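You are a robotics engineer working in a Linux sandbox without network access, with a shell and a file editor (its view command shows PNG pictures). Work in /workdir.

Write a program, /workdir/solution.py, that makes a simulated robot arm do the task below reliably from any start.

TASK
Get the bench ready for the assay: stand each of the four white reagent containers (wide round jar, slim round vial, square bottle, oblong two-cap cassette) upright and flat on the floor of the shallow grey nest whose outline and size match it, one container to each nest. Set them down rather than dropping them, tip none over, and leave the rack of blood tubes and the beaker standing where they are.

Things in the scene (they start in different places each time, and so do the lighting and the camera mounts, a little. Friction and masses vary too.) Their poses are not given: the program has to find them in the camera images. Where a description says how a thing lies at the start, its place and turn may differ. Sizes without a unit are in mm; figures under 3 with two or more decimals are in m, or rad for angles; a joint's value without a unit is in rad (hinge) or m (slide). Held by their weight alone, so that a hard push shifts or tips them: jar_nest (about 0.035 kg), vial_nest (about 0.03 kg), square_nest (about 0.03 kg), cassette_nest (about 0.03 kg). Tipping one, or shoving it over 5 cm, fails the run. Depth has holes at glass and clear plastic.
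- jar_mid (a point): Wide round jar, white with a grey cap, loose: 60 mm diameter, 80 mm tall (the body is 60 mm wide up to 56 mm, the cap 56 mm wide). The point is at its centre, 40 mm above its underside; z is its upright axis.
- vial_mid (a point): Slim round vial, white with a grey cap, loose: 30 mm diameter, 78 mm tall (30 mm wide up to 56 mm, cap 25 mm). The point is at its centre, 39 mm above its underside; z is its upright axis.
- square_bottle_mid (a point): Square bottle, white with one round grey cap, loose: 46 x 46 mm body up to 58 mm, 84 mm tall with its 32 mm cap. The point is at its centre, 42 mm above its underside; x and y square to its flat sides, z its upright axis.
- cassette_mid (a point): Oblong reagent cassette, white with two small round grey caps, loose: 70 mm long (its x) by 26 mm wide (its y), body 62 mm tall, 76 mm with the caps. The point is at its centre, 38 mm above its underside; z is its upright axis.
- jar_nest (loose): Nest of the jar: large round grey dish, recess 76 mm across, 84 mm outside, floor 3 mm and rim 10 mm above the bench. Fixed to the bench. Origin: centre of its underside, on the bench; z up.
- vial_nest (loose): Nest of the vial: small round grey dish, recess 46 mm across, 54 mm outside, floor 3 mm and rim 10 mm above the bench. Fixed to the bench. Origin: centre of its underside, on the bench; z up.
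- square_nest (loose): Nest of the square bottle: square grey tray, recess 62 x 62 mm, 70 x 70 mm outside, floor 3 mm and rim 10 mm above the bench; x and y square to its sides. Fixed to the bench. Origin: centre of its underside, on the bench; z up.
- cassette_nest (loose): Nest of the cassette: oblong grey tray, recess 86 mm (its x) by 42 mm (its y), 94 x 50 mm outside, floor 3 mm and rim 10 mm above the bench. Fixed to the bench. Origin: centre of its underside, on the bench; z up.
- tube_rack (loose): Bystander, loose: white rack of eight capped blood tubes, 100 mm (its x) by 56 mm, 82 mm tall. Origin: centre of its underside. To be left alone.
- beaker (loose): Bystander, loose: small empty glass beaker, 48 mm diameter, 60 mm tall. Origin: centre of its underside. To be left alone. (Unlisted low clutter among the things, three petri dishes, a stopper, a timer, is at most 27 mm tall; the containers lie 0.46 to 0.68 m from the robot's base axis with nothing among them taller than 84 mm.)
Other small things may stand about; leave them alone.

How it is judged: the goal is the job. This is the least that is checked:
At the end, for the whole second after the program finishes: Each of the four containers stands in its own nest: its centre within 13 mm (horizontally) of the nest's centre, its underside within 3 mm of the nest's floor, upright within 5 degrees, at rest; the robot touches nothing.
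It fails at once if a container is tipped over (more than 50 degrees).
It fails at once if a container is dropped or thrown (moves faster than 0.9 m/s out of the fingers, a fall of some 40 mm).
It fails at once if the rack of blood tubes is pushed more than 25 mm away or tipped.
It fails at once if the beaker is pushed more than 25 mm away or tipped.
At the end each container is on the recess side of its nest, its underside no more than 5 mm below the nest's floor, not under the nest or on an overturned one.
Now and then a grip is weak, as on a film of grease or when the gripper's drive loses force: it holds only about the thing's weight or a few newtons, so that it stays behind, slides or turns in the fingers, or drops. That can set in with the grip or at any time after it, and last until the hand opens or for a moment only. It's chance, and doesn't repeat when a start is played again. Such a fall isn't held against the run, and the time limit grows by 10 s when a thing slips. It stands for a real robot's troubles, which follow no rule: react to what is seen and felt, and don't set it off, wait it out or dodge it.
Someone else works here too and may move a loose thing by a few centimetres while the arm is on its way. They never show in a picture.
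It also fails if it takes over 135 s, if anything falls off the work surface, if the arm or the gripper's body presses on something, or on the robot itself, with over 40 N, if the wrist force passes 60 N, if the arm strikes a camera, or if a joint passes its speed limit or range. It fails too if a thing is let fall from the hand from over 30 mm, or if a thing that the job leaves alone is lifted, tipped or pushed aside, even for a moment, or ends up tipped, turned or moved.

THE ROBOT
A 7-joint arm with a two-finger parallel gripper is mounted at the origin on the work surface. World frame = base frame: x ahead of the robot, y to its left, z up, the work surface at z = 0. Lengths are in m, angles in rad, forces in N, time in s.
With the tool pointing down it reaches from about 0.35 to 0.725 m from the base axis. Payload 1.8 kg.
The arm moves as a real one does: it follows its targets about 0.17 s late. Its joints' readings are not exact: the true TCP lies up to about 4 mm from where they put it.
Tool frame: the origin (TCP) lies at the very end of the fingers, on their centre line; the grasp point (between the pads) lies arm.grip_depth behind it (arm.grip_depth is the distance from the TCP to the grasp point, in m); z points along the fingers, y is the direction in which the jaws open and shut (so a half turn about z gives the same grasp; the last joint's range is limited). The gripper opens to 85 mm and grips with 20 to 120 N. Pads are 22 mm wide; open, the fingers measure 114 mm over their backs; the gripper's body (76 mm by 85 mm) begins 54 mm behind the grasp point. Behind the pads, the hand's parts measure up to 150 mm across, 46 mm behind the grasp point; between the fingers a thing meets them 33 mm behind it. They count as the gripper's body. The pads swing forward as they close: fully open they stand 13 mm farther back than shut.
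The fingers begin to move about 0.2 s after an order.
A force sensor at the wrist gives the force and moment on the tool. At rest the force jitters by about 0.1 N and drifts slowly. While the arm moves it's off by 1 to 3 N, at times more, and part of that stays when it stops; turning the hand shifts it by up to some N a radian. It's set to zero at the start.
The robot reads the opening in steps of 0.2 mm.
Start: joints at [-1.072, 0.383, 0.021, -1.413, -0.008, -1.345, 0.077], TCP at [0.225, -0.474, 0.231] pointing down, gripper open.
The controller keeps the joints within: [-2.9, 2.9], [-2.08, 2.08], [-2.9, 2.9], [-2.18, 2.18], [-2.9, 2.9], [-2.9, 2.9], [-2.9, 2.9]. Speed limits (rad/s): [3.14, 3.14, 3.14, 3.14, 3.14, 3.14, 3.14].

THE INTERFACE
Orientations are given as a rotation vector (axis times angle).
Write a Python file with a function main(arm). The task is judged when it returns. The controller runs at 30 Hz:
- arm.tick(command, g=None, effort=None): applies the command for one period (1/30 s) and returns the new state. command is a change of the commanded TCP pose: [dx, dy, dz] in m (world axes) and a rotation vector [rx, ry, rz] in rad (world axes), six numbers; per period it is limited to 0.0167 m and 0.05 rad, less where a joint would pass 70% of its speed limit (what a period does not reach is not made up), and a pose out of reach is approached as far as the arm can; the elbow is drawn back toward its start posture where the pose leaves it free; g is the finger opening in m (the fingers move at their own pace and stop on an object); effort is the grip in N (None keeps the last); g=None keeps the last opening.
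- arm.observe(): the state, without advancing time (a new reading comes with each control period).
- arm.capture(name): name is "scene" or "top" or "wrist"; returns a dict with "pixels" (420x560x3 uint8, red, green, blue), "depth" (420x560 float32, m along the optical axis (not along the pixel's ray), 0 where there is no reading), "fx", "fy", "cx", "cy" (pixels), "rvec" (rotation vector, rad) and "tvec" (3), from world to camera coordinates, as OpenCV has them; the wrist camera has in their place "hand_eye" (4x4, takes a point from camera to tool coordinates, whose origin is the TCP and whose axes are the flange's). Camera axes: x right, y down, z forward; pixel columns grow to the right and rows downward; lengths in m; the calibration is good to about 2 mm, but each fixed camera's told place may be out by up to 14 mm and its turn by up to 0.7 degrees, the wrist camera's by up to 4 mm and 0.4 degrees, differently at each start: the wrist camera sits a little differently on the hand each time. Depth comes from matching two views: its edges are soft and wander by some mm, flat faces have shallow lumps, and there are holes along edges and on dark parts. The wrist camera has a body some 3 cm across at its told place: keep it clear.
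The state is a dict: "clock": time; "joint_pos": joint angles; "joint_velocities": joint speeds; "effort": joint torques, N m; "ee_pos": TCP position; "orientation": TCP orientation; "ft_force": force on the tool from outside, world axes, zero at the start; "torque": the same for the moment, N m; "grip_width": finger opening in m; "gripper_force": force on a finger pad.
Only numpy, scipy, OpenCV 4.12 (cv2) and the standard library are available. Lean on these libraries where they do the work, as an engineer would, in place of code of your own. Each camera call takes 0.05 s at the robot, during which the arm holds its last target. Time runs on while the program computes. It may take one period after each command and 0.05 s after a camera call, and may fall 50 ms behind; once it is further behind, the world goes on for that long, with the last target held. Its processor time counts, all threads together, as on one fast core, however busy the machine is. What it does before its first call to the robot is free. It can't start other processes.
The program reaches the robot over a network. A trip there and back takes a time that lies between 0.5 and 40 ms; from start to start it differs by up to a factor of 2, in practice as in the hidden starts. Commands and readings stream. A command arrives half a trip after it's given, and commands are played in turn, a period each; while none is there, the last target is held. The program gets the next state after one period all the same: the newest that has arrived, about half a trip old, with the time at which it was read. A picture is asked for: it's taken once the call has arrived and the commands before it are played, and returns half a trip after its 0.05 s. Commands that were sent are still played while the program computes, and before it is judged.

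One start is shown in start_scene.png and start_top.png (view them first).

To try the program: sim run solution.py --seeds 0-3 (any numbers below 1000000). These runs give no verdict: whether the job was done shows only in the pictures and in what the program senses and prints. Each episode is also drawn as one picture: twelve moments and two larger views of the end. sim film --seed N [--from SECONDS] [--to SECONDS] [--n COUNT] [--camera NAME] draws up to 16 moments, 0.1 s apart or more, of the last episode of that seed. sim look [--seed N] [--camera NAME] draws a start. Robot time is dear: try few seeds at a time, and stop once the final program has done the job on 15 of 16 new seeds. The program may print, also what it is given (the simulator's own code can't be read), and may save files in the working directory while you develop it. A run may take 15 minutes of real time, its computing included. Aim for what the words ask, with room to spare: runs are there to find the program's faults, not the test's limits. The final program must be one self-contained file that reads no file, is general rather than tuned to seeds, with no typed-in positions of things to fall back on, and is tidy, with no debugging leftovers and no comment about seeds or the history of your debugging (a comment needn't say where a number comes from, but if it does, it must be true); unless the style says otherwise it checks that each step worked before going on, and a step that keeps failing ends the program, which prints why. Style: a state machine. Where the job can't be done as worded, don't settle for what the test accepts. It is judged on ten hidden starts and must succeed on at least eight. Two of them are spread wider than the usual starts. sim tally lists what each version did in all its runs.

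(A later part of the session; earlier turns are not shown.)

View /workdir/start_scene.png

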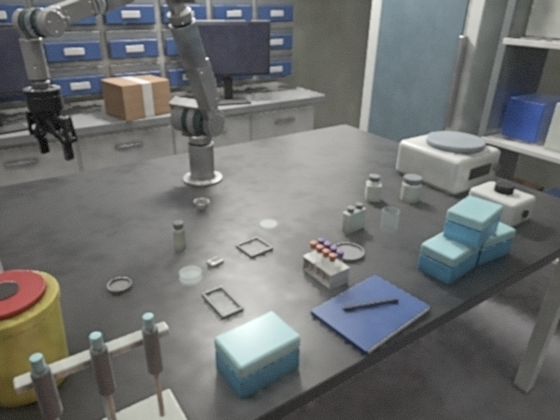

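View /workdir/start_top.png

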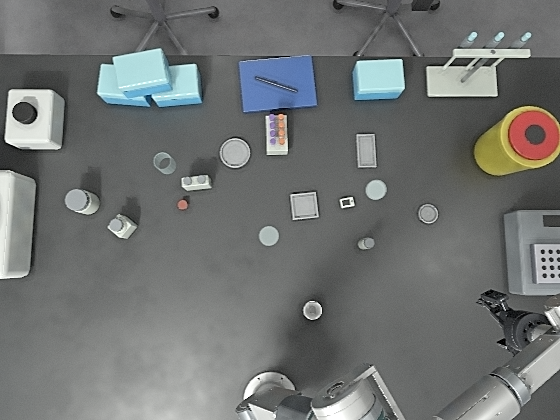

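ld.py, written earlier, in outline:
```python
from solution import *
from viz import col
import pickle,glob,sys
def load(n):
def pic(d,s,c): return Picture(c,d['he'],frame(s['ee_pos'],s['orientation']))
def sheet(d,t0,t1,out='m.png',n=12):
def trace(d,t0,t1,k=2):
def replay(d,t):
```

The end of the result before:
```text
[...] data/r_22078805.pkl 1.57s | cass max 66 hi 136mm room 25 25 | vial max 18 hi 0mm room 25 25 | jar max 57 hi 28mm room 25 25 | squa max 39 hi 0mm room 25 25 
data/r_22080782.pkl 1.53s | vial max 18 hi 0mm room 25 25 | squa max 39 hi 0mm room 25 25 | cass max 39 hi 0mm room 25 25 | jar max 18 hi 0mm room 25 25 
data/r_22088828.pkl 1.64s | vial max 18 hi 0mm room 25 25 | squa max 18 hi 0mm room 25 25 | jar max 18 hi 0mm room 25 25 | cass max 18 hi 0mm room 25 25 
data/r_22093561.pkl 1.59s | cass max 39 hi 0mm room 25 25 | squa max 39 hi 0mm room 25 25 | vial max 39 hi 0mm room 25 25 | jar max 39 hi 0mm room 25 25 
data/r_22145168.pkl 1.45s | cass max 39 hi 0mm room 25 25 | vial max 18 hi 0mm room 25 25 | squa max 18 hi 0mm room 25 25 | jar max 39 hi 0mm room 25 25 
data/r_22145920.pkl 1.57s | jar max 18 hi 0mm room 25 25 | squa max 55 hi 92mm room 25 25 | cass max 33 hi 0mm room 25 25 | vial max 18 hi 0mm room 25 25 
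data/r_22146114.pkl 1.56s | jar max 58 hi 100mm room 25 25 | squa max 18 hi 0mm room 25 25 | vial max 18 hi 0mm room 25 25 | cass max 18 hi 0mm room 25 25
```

```bash
cd /workdir; cat > inj2_tail.py <<'E'
_gp=Job.grip_pose;_lift=Job.lift;_sd=Job.set_down;_D=set()
def gp(self,kind):
    p=_gp(self,kind)
    if kind.name in TURN and kind not in _D:
        a=TURN[kind.name];p[4]=a;p[:3]+=(tool_frame(p)[:3,2]-[0,0,-1])*0.02;p[2]+=0.003
    return p
def lift(self):
    r=_lift(self)
    if self.kind.name in TURN and self.kind not in _D and r is State.CARRY:
        _D.add(self.kind);p=self.robot.pose.copy();p[4]=0;p[2]+=0.006;self.robot.follow(p,.1);print('   TURNED',self.kind.name,np.degrees(tilt_of(self.held_pose())));return State.RECOVER
    return r
def sd(self):
    if self.kind.name in RIM and ('r',self.kind) not in _D:
        _D.add(('r',self.kind));self.robot.follow(self.robot.pose+[.013,0,0,0,0],.1);print('   RIM',self.kind.name)
    return _sd(self)
Job.grip_pose=gp;Job.lift=lift;Job.set_down=sd
E
(cat solution.py rec_tail.py; echo "INJ={'vial':('carry',1.0,0.1,.004)};NEST={};TURN={'vial':.35,'cassette':-.3};RIM={'jar','square bottle'}"; cat inj_tail.py inj2_tail.py) > inj.py; sim run inj.py --seeds 10-12
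```

```text
seed 10: ran (108.42 s, 1.8 s of it while the program computed)
  peaks (forces smoothed over 0.04 s; joint_speed as a share of its limit): {'wrist_N': 10.81, 'joint_speed': 0.42}
  printed:
       RIM jar
      25.5 s  jar: touched down above the nest's floor
      25.8 s  jar: its nest has moved
      30.9 s  jar: seated 1.1 mm off centre, underside at 2.9 mm, tilt 0.2 deg
       TURNED cassette 17.5747768313701
      52.9 s  cassette: seated 0.4 mm off centre, underside at 2.8 mm, tilt 0.2 deg
       TURNED vial 19.763921839868523
       INJECT vial 68.4 [ 0.368 -0.262  0.053]
      68.8 s  vial: slipped or was knocked on the way
      82.2 s  vial: seated 0.8 mm off centre, underside at 2.7 mm, tilt 0.9 deg
       RIM square bottle
      96.7 s  square bottle: touched down above the nest's floor
      96.9 s  square bottle: its nest has moved
     101.6 s  square bottle: seated 1.6 mm off centre, underside at 2.7 mm, tilt 0.2 deg
     103.0 s  vial: seated 1.7 mm off centre, underside at 2.7 mm, tilt 0.7 deg
     104.7 s  jar: seated 0.9 mm off centre, underside at 2.8 mm, tilt 0.1 deg
     106.8 s  cassette: seated 1.2 mm off centre, underside at 2.8 mm, tilt 0.9 deg
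     106.8 s  all four containers stand in their nests
    /workdir/data/r_22176276.pkl sur0 cho14 app14 gri17 lif19 car20 ali22 set24 ali26 car26 ali26 set27 rel29 ins31 cho31 app31 gri34 lif36 rec37 app42 gri43 lif45 car46 ali48 set49 rel51 ins53 cho53 app53 gri55 lif57 rec59 app63 gri64 lif67 car67 rec69 app70 gri71 lif73 car74 ali78 set79 rel81 ins82 cho82 app82 gri86 lif88 car89 ali94 set95 ali97 car97 ali97 set98 rel100 ins101 cho102 ins103 cho103 ins104 cho105 ins107 cho107
seed 11: ran (122.87 s, 1.73 s of it while the program computed)
  peaks (forces smoothed over 0.04 s; joint_speed as a share of its limit): {'wrist_N': 9.84, 'joint_speed': 0.42}
  printed:
      20.1 s  cassette: slipped in the fingers
       TURNED cassette 17.067570823751407
      45.8 s  cassette: seated 0.8 mm off centre, underside at 2.6 mm, tilt 0.3 deg
       TURNED vial 19.029993467398096
      60.5 s  vial: slipped in the fingers
       INJECT vial 68.8 [ 0.355 -0.286  0.053]
      69.2 s  vial: slipped or was knocked on the way
      81.3 s  vial: seated 0.9 mm off centre, underside at 2.6 mm, tilt 0.1 deg
       RIM jar
      91.9 s  jar: touched down above the nest's floor
      92.2 s  jar: its nest has moved
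      97.7 s  jar: seated 1.0 mm off centre, underside at 2.8 mm, tilt 0.2 deg
       RIM square bottle
     110.1 s  square bottle: touched down above the nest's floor
     110.5 s  square bottle: its nest has moved
     115.1 s  square bottle: seated 0.2 mm off centre, underside at 2.6 mm, tilt 0.1 deg
     116.8 s  cassette: seated 0.6 mm off centre, underside at 2.6 mm, tilt 0.6 deg
     119.1 s  vial: seated 0.8 mm off centre, underside at 2.6 mm, tilt 0.2 deg
     121.1 s  jar: seated 1.1 mm off centre, underside at 2.8 mm, tilt 0.2 deg
     121.1 s  all four containers stand in their nests
    /workdir/data/r_22186038.pkl sur0 cho14 app14 gri18 lif20 rec20 app23 gri24 lif26 rec28 app32 gri34 lif36 car37 ali41 set42 rel44 ins46 cho46 app46 gri49 lif51 rec52 app57 gri58 lif60 rec60 app64 gri65 lif67 car68 rec69 app71 gri71 lif73 car74 ali77 set78 rel80 ins81 cho81 app81 gri83 lif85 car86 ali89 set90 ali92 car92 ali93 set94 rel96 ins97 cho98 app98 gri99 lif101 car102 ali107 set108 ali110 car110 ali111 set112 rel114 ins115 cho115 ins117 cho117 ins119 cho119 ins121 cho121
seed 12: ran (106.24 s, 1.72 s of it while the program computed)
  peaks (forces smoothed over 0.04 s; joint_speed as a share of its limit): {'wrist_N': 7.86, 'joint_speed': 0.42}
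  printed:
       TURNED cassette 17.232353530384252
      36.1 s  cassette: seated 0.2 mm off centre, underside at 2.7 mm, tilt 0.2 deg
       RIM square bottle
      50.5 s  square bottle: touched down above the nest's floor
      50.8 s  square bottle: its nest has moved
      56.3 s  square bottle: seated 0.4 mm off centre, underside at 2.7 mm, tilt 0.4 deg
       RIM jar
      66.0 s  jar: touched down above the nest's floor
      66.3 s  jar: its nest has moved
      71.0 s  jar: seated 0.3 mm off centre, underside at 2.9 mm, tilt 0.1 deg
       TURNED vial 19.286708515675944
       INJECT vial 85.9 [ 0.472 -0.131  0.053]
      86.2 s  vial: slipped or was knocked on the way
      99.1 s  vial: seated 0.2 mm off centre, underside at 2.7 mm, tilt 1.1 deg
     100.4 s  square bottle: seated 1.3 mm off centre, underside at 2.7 mm, tilt 0.2 deg
     101.7 s  cassette: seated 0.5 mm off centre, underside at 2.8 mm, tilt 0.3 deg
     104.5 s  jar: seated 1.0 mm off centre, underside at 2.8 mm, tilt 0.1 deg
     104.5 s  all four containers stand in their nests
    /workdir/data/r_22175319.pkl sur0 cho14 app14 gri18 lif20 rec22 app26 gri27 lif29 car30 ali32 set33 rel35 ins36 cho36 app36 gri39 lif42 car42 ali48 set48 ali50 car51 ali51 set53 rel55 ins56 cho56 app56 gri59 lif61 car62 ali63 set64 ali66 car66 ali67 set68 rel69 ins71 cho71 app71 gri73 lif75 rec76 app81 gri82 lif84 car85 rec86 app88 gri89 lif91 car92 ali95 set96 rel97 ins99 cho99 ins100 cho100 ins101 cho102 ins104 cho105
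seed 10 drawn, picture: /workdir/pics/film_18_10.png
seed 11 drawn, picture: /workdir/pics/film_18_11.png
seed 12 drawn, picture: /workdir/pics/film_18_12.png
3 run
```

```bash
cd /workdir; python3 -c "
from ld import *
d=load(22186038);trace(d,19.7,20.6,3);print();trace(d,59.6,60.9,3)
" | cut -c1-75; awk 'length>100{print FILENAME":"FNR}' solution.py; sed -n '1,55p;400,720p' solution.py
```

```bash
cd /workdir; sed -n '720,860p' solution.py; wc -l solution.py
```

```text
19.73 [586.6 -72.6  34.9] r591 w25.2 gf52.9 [-0.1  0.9  1.8] [  9.  46.  -8
19.82 [586.9 -72.7  34.9] r591 w25.1 gf61.2 [0.3 1.  2.8] [  9.  46.  -8. -
19.98 [586.9 -72.7  34.9] r591 w25.1 gf61.4 [0.3 1.  2.9] [  9.  46.  -7. -
20.07 [586.7 -72.4  34.9] r591 w25.4 gf44.6 [ 1.1 -0.1 -1. ] [  9.  46.  -7
20.18 [585.3 -71.8  36.5] r590 w25.7 gf12.5 [ 0.8  0.8 -1.7] [  9.  45.  -7
20.27 [585.  -72.6  39.3] r589 w24.9 gf64.8 [ 0.6  1.  -1.4] [  9.  45.  -7
20.38 [585.  -72.6  40.5] r590 w24.9 gf64.8 [ 1.   0.6 -1.6] [  9.  45.  -7
20.52 [585.2 -72.4  41.3] r590 w24.9 gf64.8 [ 0.7  0.9 -1.9] [  8.  45.  -7

59.67 [ 329.7 -368.1   33.8] r494 w51.9 gf0.0 [0.1 0.2 0.1] [ -41.   31.   
59.77 [ 329.7 -368.1   33.7] r494 w51.9 gf0.0 [0.1 0.2 0.1] [ -41.   31.   
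59.87 [ 329.6 -368.1   33.5] r494 w38.7 gf0.0 [0.2 0.2 0.1] [ -41.   31.   
59.97 [ 329.6 -368.4   33.8] r494 w28.1 gf59.4 [-0.1  0.1  4.5] [ -41.   31
60.07 [ 329.7 -368.4   33.8] r494 w28.1 gf59.3 [-0.2  0.4  4.2] [ -41.   31
60.22 [ 329.7 -368.4   33.7] r494 w28.1 gf59.4 [0.  0.4 6.2] [ -41.   31.  
60.32 [ 329.7 -368.4   33.8] r494 w28.1 gf59.4 [0.2 0.4 5.9] [ -41.   31.  
60.42 [ 329.1 -366.6   34.1] r493 w28.1 gf58.7 [ 0.7  0.6 -1.3] [ -41.   31
60.52 [ 326.8 -365.3   38. ] r490 w29.4 gf16.8 [ 0.1  0.8 -0.7] [ -41.   31
60.62 [ 327.  -365.9   42.9] r491 w29.4 gf16.3 [ 0.5  0.4 -0.3] [ -41.   30
60.72 [ 328.6 -367.2   45.5] r493 w29.4 gf16.2 [ 0.6  0.5 -0.7] [ -41.   30
60.87 [ 329.2 -367.7   46.8] r494 w29.4 gf16.2 [ 0.2  0.3 -0.7] [ -41.   30
solution.py:409
solution.py:1056
"""Stand four reagent containers in their matching nests.

All measuring is done in the wrist camera's depth pictures.  A survey finds the containers and
nests and builds a height map of the bench.  Each container is then gripped from above, carried
low around the other things, lined up with its nest (both seen in one picture), lowered until it
touches, released and inspected.  `Job` is the state machine that orders these steps.

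Units are m, rad, N and s.  A hand pose is (x, y, z, yaw, pitch): the tool points down, with its
x axis (the camera's side) at `yaw`, and is then turned by `pitch` about the jaw axis.
"""
from collections import Counter
from copy import copy
from dataclasses import dataclass
from enum import Enum, auto
from functools import cache
from itertools import count, permutations

import cv2
import numpy as np
from scipy import ndimage, sparse
from scipy.optimize import least_squares
from scipy.sparse.csgraph import dijkstra
from scipy.spatial.transform import Rotation

cv2.setNumThreads(1)

RATE = 30                 # control periods a second
NEST_FLOOR = 0.003
NEST_RIM = 0.010
CLUTTER_HEIGHT = 0.027
BEAKER_HEIGHT = 0.060
BEAKER_RADIUS = 0.024
TALL_GLASS = 0.16         # height assumed for glass that is neither a dish nor the beaker
STRAY = 0.025             # extra berth for a loose container that may have been moved unseen

OPEN = 0.085
GRIP_FORCE = 60.0
GRIP_REACH = 0.044        # how far the TCP goes below a container's top
JAW_PLAY = 0.022          # opening beyond a container's width, on the way in and out
YAW_RANGE = 2.2           # the hand's turn from the radial direction, either way
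REACH = (0.36, 0.71)      # distances from the base axis within which routes are planned

SURVEY_RADIUS = 0.56
SURVEY_HEIGHT = 0.27
SURVEY_ARC = 0.95
HOVER_HEIGHT = 0.11       # TCP height at which the empty hand clears everything
CARRY_GAP = 0.018         # a carried container's height over the bare bench
CARRY_SPEED = 0.18
SAFE_HEIGHT = 0.10        # a carried container's height at which it clears everything
RECHECK_UNTIL = 120.0     # no time is spent on second looks after this
MAX_TRIES = 4


# ---------------------------------------------------------------- shapes and frames

        cut_off = np.pad(self.hand[1:-1, 1:-1], 1, constant_values=True).astype(np.uint8)
        cut_off = cv2.dilate(cut_off, np.ones((3, 3), np.uint8))
        for contour in cv2.findContours(holes, cv2.RETR_EXTERNAL, cv2.CHAIN_APPROX_NONE)[0]:
            pixels = contour[:, 0]
            if cv2.contourArea(contour) < 1000 or cut_off[pixels[:, 1], pixels[:, 0]].any():
                continue
            centre, (length, width), _ = bounding_box(self.on_plane(pixels, BEAKER_HEIGHT / 2))
            # From above the beaker is a ring with bench inside; from the side, drawn out.
            eye = self.camera[:3, 3]
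            stretch = BEAKER_HEIGHT * np.linalg.norm(centre - eye[:2]) / (eye[2] - BEAKER_HEIGHT / 2)
            column, row = pixels.mean(axis=0).astype(int)
            ring = self.good[row, column] and self.height[row, column] < 0.006
            drawn_out = stretch > 0.025 and abs(length - 2 * BEAKER_RADIUS - stretch) < 0.006
            if abs(width - 2 * BEAKER_RADIUS - 0.002) < 0.007 and (ring or drawn_out):
                return covered, centre
        return covered, None


def bounding_box(points):
    """Centre, (length, width) and direction of the smallest box round the points, from above."""
    centre, size, degrees = cv2.minAreaRect(np.float32(points[:, :2] * 1000))
    yaw = np.radians(degrees) + (np.pi / 2 if size[0] < size[1] else 0)
    return np.divide(centre, 1000), np.sort(size)[::-1] / 1000, yaw


# ---------------------------------------------------------------- the bench and free space

def hand_boxes(opening):
    """The hand as boxes: (centre x, centre y, half x, half y, height of underside over the TCP)."""
    return ((0, 0, 0.013, opening / 2 + 0.015, 0.0),           # pads
            (0, 0, 0.014, opening / 2 + 0.022, 0.025),         # finger backs
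            (0, 0, 0.020, opening / 2 + 0.033, 0.042),         # knuckles
            (0, 0, 0.040, 0.075, 0.072),                       # body
            (0.071, -0.018, 0.025, 0.025, 0.115))              # camera


class Bench:
    """What is known of the bench: the poses of containers and nests, and a height map."""
    CELL = 0.004
    CORNER = np.array([0.0, -0.84])
    SHAPE = (228, 420)

    def __init__(self):
        self.containers, self.nests = {}, {}
        self.solid = np.zeros(self.SHAPE, np.float32)
        self.glass = np.zeros(self.SHAPE, bool)     # cells that have lain behind glass
        self.beaker = np.zeros(self.SHAPE, bool)
        self.seen = np.zeros(self.SHAPE, bool)      # cells that have given a depth reading
        self.places = self.CORNER + self.CELL * (np.moveaxis(np.indices(self.SHAPE), 0, -1) + 0.5)

    def cells(self, points):
        index = ((points[:, :2] - self.CORNER) / self.CELL).astype(int)
        return np.ravel_multi_index(index.T, self.SHAPE, mode="clip")

    def take_in(self, view):
        """Update everything from a view; returns the containers that it shows."""
        points = view.points[view.good]
        seen = np.full(self.solid.size, -1, np.float32)
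        np.maximum.at(seen, self.cells(points), points[:, 2])
        seen = seen.reshape(self.SHAPE)
        self.solid = np.where(seen > -1, np.maximum(seen, 0), self.solid)
        self.seen |= seen > -1
        covered, beaker = view.glass()
        self.glass.flat[self.cells(covered)] = True
        if beaker is not None:
            self.beaker |= np.linalg.norm(self.places - beaker, axis=-1) < BEAKER_RADIUS + 0.003
        self.nests.update(view.nests())
        containers = view.containers()
        self.containers.update(containers)
        return containers

    def footprint(self, kind, pose, grow):
        local = (self.places - pose[:2, 3]) @ pose[:2, :2]
        return kind.outline_distance(local[..., 0], local[..., 1]) < grow

    def take_away(self, kind):
        """Strike a container from the map, once it is in the hand."""
        self.solid[self.footprint(kind, self.containers.pop(kind), 0.008)] = 0

    def with_placed(self, kinds):
        """The bench as it will be once these containers stand in their nests."""
        later = copy(self)
        later.solid, later.containers = self.solid.copy(), dict(self.containers)
        for kind in kinds:
            later.take_away(kind)
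            later.containers[kind] = self.nests[kind]
            later.solid[later.footprint(kind, self.nests[kind], 0)] = kind.height
        return later

    def glass_heights(self):
        """Heights for the glass things: dishes are low, anything larger is taken to be tall."""
        glass = cv2.dilate((self.glass & ~self.seen).astype(np.uint8), disc(1))
        _, label, stats, _ = cv2.connectedComponentsWithStats(glass)
        large = stats[:, cv2.CC_STAT_AREA] * self.CELL ** 2 > 0.07 ** 2
        small_height = CLUTTER_HEIGHT if self.beaker.any() else BEAKER_HEIGHT
        heights = glass * np.where(large, TALL_GLASS, small_height)[label]
        return np.maximum(heights, self.beaker * BEAKER_HEIGHT)

    def heights(self, without, doubtful=()):
        """The height map with glass and containers drawn in, leaving out one container.

        The `doubtful` containers are drawn wider.
        """
        heights = self.solid.copy()
        if without in self.containers:
            heights[self.footprint(without, self.containers[without], 0.008)] = 0
        for kind, pose in self.containers.items():
            if kind is not without:
                body = self.footprint(kind, pose, STRAY if kind in doubtful else 0)
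                top = kind.height if kind in doubtful else kind.shoulder
                heights[body] = np.maximum(heights[body], pose[2, 3] + top)
        return np.maximum(heights, self.glass_heights())

    def best_yaw(self, kind, target, position, present_yaw):
        """The hand's yaw for gripping or releasing at `position`, square to the frame `target`.

        Returns it with the hand's sideways clearance there.
        """
        heights = self.heights(kind)
        near = (heights > 0.015) & (np.linalg.norm(self.places - position[:2], axis=-1) < 0.14)
        obstacles = np.c_[self.places[near], heights[near]]
        radial, step = azimuth(position), kind.turn or np.pi / 18
        turns = wrap(yaw_of(target) - radial, step) + step * np.arange(-18, 19)
        options = []
        for turn in turns[np.abs(turns) <= YAW_RANGE]:
            x, y, z = into_frame(tool_frame((*position, radial + turn, 0)), obstacles).T
            clearance = min(
                corner_distance(np.abs(x - cx) - hx, np.abs(y - cy) - hy)[-z > up - 0.005]
                .min(initial=0.025) for cx, cy, hx, hy, up in hand_boxes(kind.width + JAW_PLAY))
            effort = 0.002 * abs(turn) + 0.002 * abs(radial + turn - present_yaw)
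            options.append((clearance - effort, radial + turn, clearance))
        return max(options)[1:]


class Terrain:
    """The bench as it appears to a carried container, on a coarser grid."""
    POOL = 3
    CELL = Bench.CELL * POOL

    def __init__(self, bench, kind, tcp_height, doubtful=()):
        rows, columns = Bench.SHAPE
        blocks = (rows // self.POOL, self.POOL, columns // self.POOL, self.POOL)
        heights = bench.heights(kind, doubtful).reshape(blocks).max(axis=(1, 3))
        surveyed = ndimage.binary_fill_holes((bench.seen | bench.glass).reshape(blocks).any((1, 3)))

        def highest_within(radius):
            return cv2.dilate(heights, disc((radius + 0.004) / self.CELL))

        self.places = bench.places[self.POOL // 2::self.POOL, self.POOL // 2::self.POOL]
        radius = np.linalg.norm(self.places, axis=-1)
        self.allowed = ((radius > REACH[0]) & (radius < REACH[1])
                        & ndimage.binary_erosion(surveyed, disc(0.045 / self.CELL)))
        beneath = highest_within(kind.radius)
        self.bare = beneath < 0.007
        # The least height of the container's underside, for its own sake and for the hand's.
        self.need = np.where(beneath > NEST_RIM + 0.003, beneath + 0.012, CARRY_GAP)
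        for cx, cy, hx, hy, up in hand_boxes(kind.width):
            top = highest_within(np.hypot(abs(cx) + hx, abs(cy) + hy))
            self.need = np.maximum(self.need, top + 0.010 - tcp_height - up)

    def free_place(self, position):
        """The nearest place to `position` at which the container can be stood and let go."""
        free = self.places[self.bare & self.allowed & (self.need < CARRY_GAP + 0.01)]
        gaps = np.linalg.norm(free - position[:2], axis=1)
        return position[:2] if gaps.min() < self.CELL else free[gaps.argmin()]

    def route(self, start, goal):
        """Points (x, y, height of underside) along which to carry the container.

        The route goes round things rather than over them, so that a container that slips
        has only a short way to fall, onto bare bench.
        """
        climb = self.need - CARRY_GAP
        cost = (1 + climb / 0.015 + cv2.dilate(climb, disc(0.03 / self.CELL)) / 0.05
                + 3 * ~self.bare + 100 * ~self.allowed)
        index = np.arange(cost.size).reshape(cost.shape)
        steps = ((0, 1), (1, 0), (1, 1), (1, -1))
        tails = np.tile(index[1:-1, 1:-1].ravel(), len(steps))
        heads = np.concatenate([np.roll(index, step, (0, 1))[1:-1, 1:-1].ravel() for step in steps])
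        places = self.places.reshape(-1, 2)
        weights = ((cost.flat[tails] + cost.flat[heads])
                   * np.linalg.norm(places[tails] - places[heads], axis=1))
        graph = sparse.csr_matrix((weights, (tails, heads)), shape=(cost.size, cost.size))
        first, last = (np.linalg.norm(places - end[:2], axis=1).argmin() for end in (start, goal))
        onward = dijkstra(graph, directed=False, indices=last, return_predecessors=True)[1]
        nodes = [first]
        while nodes[-1] != last:
            nodes.append(onward[nodes[-1]])
        line = resample(np.vstack([start[:2], places[nodes[1:-1]], goal[:2]]), 0.004)
        inner = ndimage.gaussian_filter1d(line, 4, axis=0, mode="nearest")
        line = resample(np.vstack([start[:2], inner[1:-1], goal[:2]]), 0.004)
        z = self.need[tuple(((line - Bench.CORNER) / self.CELL).astype(int).T)]
        along = arc_length(line)
        z = (z - np.maximum(np.abs(along - along[:, None]) - 0.008, 0)).max(axis=1)
        return np.c_[line, ndimage.gaussian_filter1d(z, 1.5, mode="nearest")]


def best_order(bench, waiting, start):
    """The order of work that least needs high carrying, tight grips and empty travel."""
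    @cache
    def trouble(kind, done):
        later = bench.with_placed(done)
        tcp_height = kind.height - GRIP_REACH
        ends = later.containers[kind], later.nests[kind]
        route = Terrain(later, kind, tcp_height, set(waiting) - done).route(
            ends[0][:3, 3], ends[1][:3, 3])
        exposure = np.sum(route[1:, 2] * np.diff(arc_length(route)))
        room = min(later.best_yaw(kind, end, np.r_[end[:2, 3], tcp_height], 0.0)[1] for end in ends)
        return 200 * exposure + 10 * route[:, 2].max() + 200 * max(0, 0.008 - room)

    def cost(order):
        origins = [start[:2]] + [bench.nests[kind][:2, 3] for kind in order]
        return sum(trouble(kind, frozenset(order[:n]))
                   + 0.5 * np.linalg.norm(bench.containers[kind][:2, 3] - origins[n])
                   for n, kind in enumerate(order))

    return min(permutations(waiting), key=cost)


def resample(points, spacing):
    along = arc_length(points)
    even = np.linspace(0, along[-1], int(along[-1] / spacing) + 2)
    return np.column_stack([np.interp(even, along, column) for column in points.T])


def arc_length(points):
    return np.r_[0, np.cumsum(np.linalg.norm(np.diff(points, axis=0), axis=1))]


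# ---------------------------------------------------------------- the robot

class Robot:
    """Smooth moves between hand poses, the gripper and the wrist camera."""
    TURN_SPEED = 1.3
    RAMP = 10                 # periods over which a move gathers speed

    def __init__(self, arm):
        self.arm = arm
        self.state = arm.observe()
        self.opening = OPEN
        self.sent = self.tool()                     # the controller's target, as far as is known
        self.pose = np.r_[self.sent[:3, 3], yaw_of(self.sent), 0]
        self.wait(0.4)
        self.sent = self.tool()
        shot = arm.capture("wrist")
        self.hand_eye = Picture(shot, shot["hand_eye"], self.tool()).corrected_hand_eye()

    def tool(self):
        return frame(self.state["ee_pos"], self.state["orientation"])

    def picture(self):
        return Picture(self.arm.capture("wrist"), self.hand_eye, self.tool())

    def step(self, pose):
        """Command a pose for one period."""
        target = tool_frame(pose)
        shift = target[:3, 3] - self.sent[:3, 3]
        turn = Rotation.from_matrix(target[:3, :3] @ self.sent[:3, :3].T).as_rotvec()
        shift /= max(1, np.linalg.norm(shift) / 0.016)
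        turn /= max(1, np.linalg.norm(turn) / 0.049)
        self.state = self.arm.tick(np.r_[shift, turn], self.opening, GRIP_FORCE)
        self.sent[:3, 3] += shift
        self.sent[:3, :3] = frame((0, 0, 0), turn)[:3, :3] @ self.sent[:3, :3]
        self.pose = np.array(pose, float)

    def wait(self, seconds):
        for _ in range(round(seconds * RATE)):
            self.step(self.pose)

    def settle(self):
        """Wait until the hand rests at its pose, making up for what the controller left out."""
        self.wait(0.2)
        for _ in range(3):
            for _ in range(RATE):
                before = self.state["ee_pos"]
                self.step(self.pose)
                if (np.linalg.norm(self.state["ee_pos"] - before) < 0.0003
                        and np.abs(self.state["joint_velocities"]).max() < 0.08):
                    break
            error = np.linalg.inv(tool_frame(self.pose)) @ self.tool()
            if (np.linalg.norm(error[:3, 3]) < 0.0025
                    and Rotation.from_matrix(error[:3, :3]).magnitude() < 0.012):
                return
            self.wait(0.2)
            goal = self.pose
            self.sent = self.tool()
            self.pose = np.r_[self.state["ee_pos"], goal[3:]]
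            self.follow(goal, 0.08)
            self.wait(0.2)

    def follow(self, poses, speed, stop=None):
        """Move through poses from the present one; False if `stop()` cut the move short."""
        poses = np.vstack([self.pose, poses])
        steps = np.diff(poses, axis=0)
        times = np.r_[0, np.cumsum(np.maximum(
            np.linalg.norm(steps[:, :3], axis=1) / speed,
            np.linalg.norm(steps[:, 3:], axis=1) / self.TURN_SPEED) + 1e-9)]
        pace = np.convolve(np.ones(int(times[-1] * RATE) + 1), np.ones(self.RAMP))
        for time in np.cumsum(pace) / pace.sum() * times[-1]:
            self.step([np.interp(time, times, column) for column in poses.T])
            if stop and stop():
                return False
        return True

    def halt(self):
        """Stop short, by taking back half of the way that the lagging arm has yet to go."""
        self.step(np.r_[(self.pose[:3] + self.state["ee_pos"]) / 2, self.pose[3:]])

    def travel(self, pose):
        """Move the empty hand along an arc round the base, and let it settle."""
        ends = np.array([self.pose, pose], float)
        ends[:, :2] = [(np.hypot(*end[:2]), azimuth(end)) for end in ends]
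        arc = np.linspace(*ends, 30)
        arc[:, :2] = arc[:, :1] * np.c_[np.cos(arc[:, 1]), np.sin(arc[:, 1])]
        self.follow(arc, 0.35)
        self.settle()

    def at_height(self, z):
        return np.r_[self.pose[:2], z, self.pose[3:]]

    def rise_to(self, z):
```

```text
    def rise_to(self, z):
        if z > self.pose[2]:
            self.follow(self.at_height(z), 0.15)

    def feel_down(self, z, speed, force):
        """Go straight down to z, or until the hand is pushed up by `force`; True if it was."""
        rest = self.state["ft_force"][2]
        if self.follow(self.at_height(z), speed, lambda: self.state["ft_force"][2] - rest > force):
            return False
        self.step(self.at_height(self.state["ee_pos"][2]))
        return True

    def move_jaws(self, opening):
        """Order an opening and wait until the fingers stand still."""
        self.opening = opening
        self.wait(0.3)
        widths = []
        while len(widths) < 2 * RATE and (len(widths) < 4 or np.ptp(widths[-4:]) > 0.0003):
            self.step(self.pose)
            widths.append(self.state["grip_width"])
        return widths[-1]


# ---------------------------------------------------------------- the job

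class State(Enum):
    SURVEY = auto()
    CHOOSE = auto()
    APPROACH = auto()
    SEARCH = auto()
    GRIP = auto()
    LIFT = auto()
    CARRY = auto()
    ALIGN = auto()
    FIND_NEST = auto()
    SET_DOWN = auto()
    RELEASE = auto()
    RECOVER = auto()
    INSPECT = auto()
    DONE = auto()


class JobFailed(Exception):
    pass


class Job:
    """The state machine: each state is the method of its name, and returns the next state."""

    def __init__(self, arm):
        self.robot = Robot(arm)
        self.bench = Bench()
        self.placed = []          # containers seen standing in their nests
        self.confirmed = set()    # those seen there again after the last one was placed
        self.setbacks = Counter()
        self.surveys = 0
        self.kind = None          # the container being worked on
        self.hold = None          # its pose in the tool frame, while it is held
        self.hold_width = None
        self.in_view = {}         # the containers in the latest look
        self.nest_refound = False

    def run(self):
        state = State.SURVEY
        while state is not State.DONE:
            state = getattr(self, state.name.lower())()

    def report(self, text):
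        print(f"{self.robot.state['clock']:6.1f} s  {text}")

    def setback(self, problem, next_state):
        """Note a failed step and go on to `next_state`, unless that step keeps failing."""
        problem = f"{self.kind.name}: {problem}" if self.kind else problem
        self.report(problem)
        self.setbacks[problem] += 1
        if self.setbacks[problem] >= MAX_TRIES:
            raise JobFailed(f"{problem} ({MAX_TRIES} times)")
        return next_state

    def look(self):
        """Take a picture with the hand empty, and bring the bench up to date."""
        view = View(self.robot.picture())
        self.in_view = self.bench.take_in(view)
        return view

    def survey(self):
        """Sweep the work area with the camera's wide side along the radius."""
        robot, bench = self.robot, self.bench
        robot.rise_to(SURVEY_HEIGHT - 0.05)
        robot.opening = OPEN
        arc = SURVEY_ARC + 0.12 * (self.surveys % 2)       # a repeat looks from other places
        self.surveys += 1
        for angle in np.linspace(-arc, arc, 9) * (1 if robot.pose[1] < 0 else -1):
            robot.travel((SURVEY_RADIUS * np.cos(angle), SURVEY_RADIUS * np.sin(angle),
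                          SURVEY_HEIGHT, angle + np.pi / 2, 0))
            self.look()
        missing = [kind.name for kind in KINDS if kind not in bench.containers]
        missing += [kind.name + " nest" for kind in KINDS if kind not in bench.nests]
        if missing:
            self.report("not seen standing on the bench: " + ", ".join(missing))
            return self.setback("not everything was found", State.SURVEY)
        return State.CHOOSE

    def choose(self):
        """Pick the next container; when all are placed, take a second look at each."""
        robot, bench = self.robot, self.bench
        waiting = [kind for kind in KINDS if kind not in self.placed]
        unconfirmed = [kind for kind in self.placed if kind not in self.confirmed]

        def distance(kind):
            return np.linalg.norm(bench.containers[kind][:2, 3] - robot.pose[:2])

        if waiting:
            self.kind = best_order(bench, waiting, robot.pose)[0]
            return State.APPROACH
        if unconfirmed and robot.state["clock"] < RECHECK_UNTIL:
            self.kind = min(unconfirmed, key=distance)
            robot.opening = OPEN
            position = bench.containers[self.kind][:2, 3]
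            robot.travel((*position, HOVER_HEIGHT + 0.02, azimuth(position), 0))
            return State.INSPECT
        self.report("all four containers stand in their nests")
        return State.DONE

    def grip_pose(self, kind):
        """The hand pose for gripping a container where it stands."""
        container = self.bench.containers[kind]
        position = from_frame(container, np.array([0, 0, kind.height / 2]))
        position[2] += kind.height / 2 - GRIP_REACH
        yaw, _ = self.bench.best_yaw(kind, container, position, self.robot.pose[3])
        return np.r_[position, yaw, 0]

    def approach(self):
        """Hover over the container until a fresh picture shows it right under the hand."""
        robot, kind = self.robot, self.kind
        robot.opening = min(OPEN, kind.width + JAW_PLAY)
        for _ in range(MAX_TRIES):
            pose = self.grip_pose(kind)
            robot.travel((*pose[:2], HOVER_HEIGHT, *pose[3:]))
            self.look()
            if kind not in self.in_view:
1112 solution.py
```

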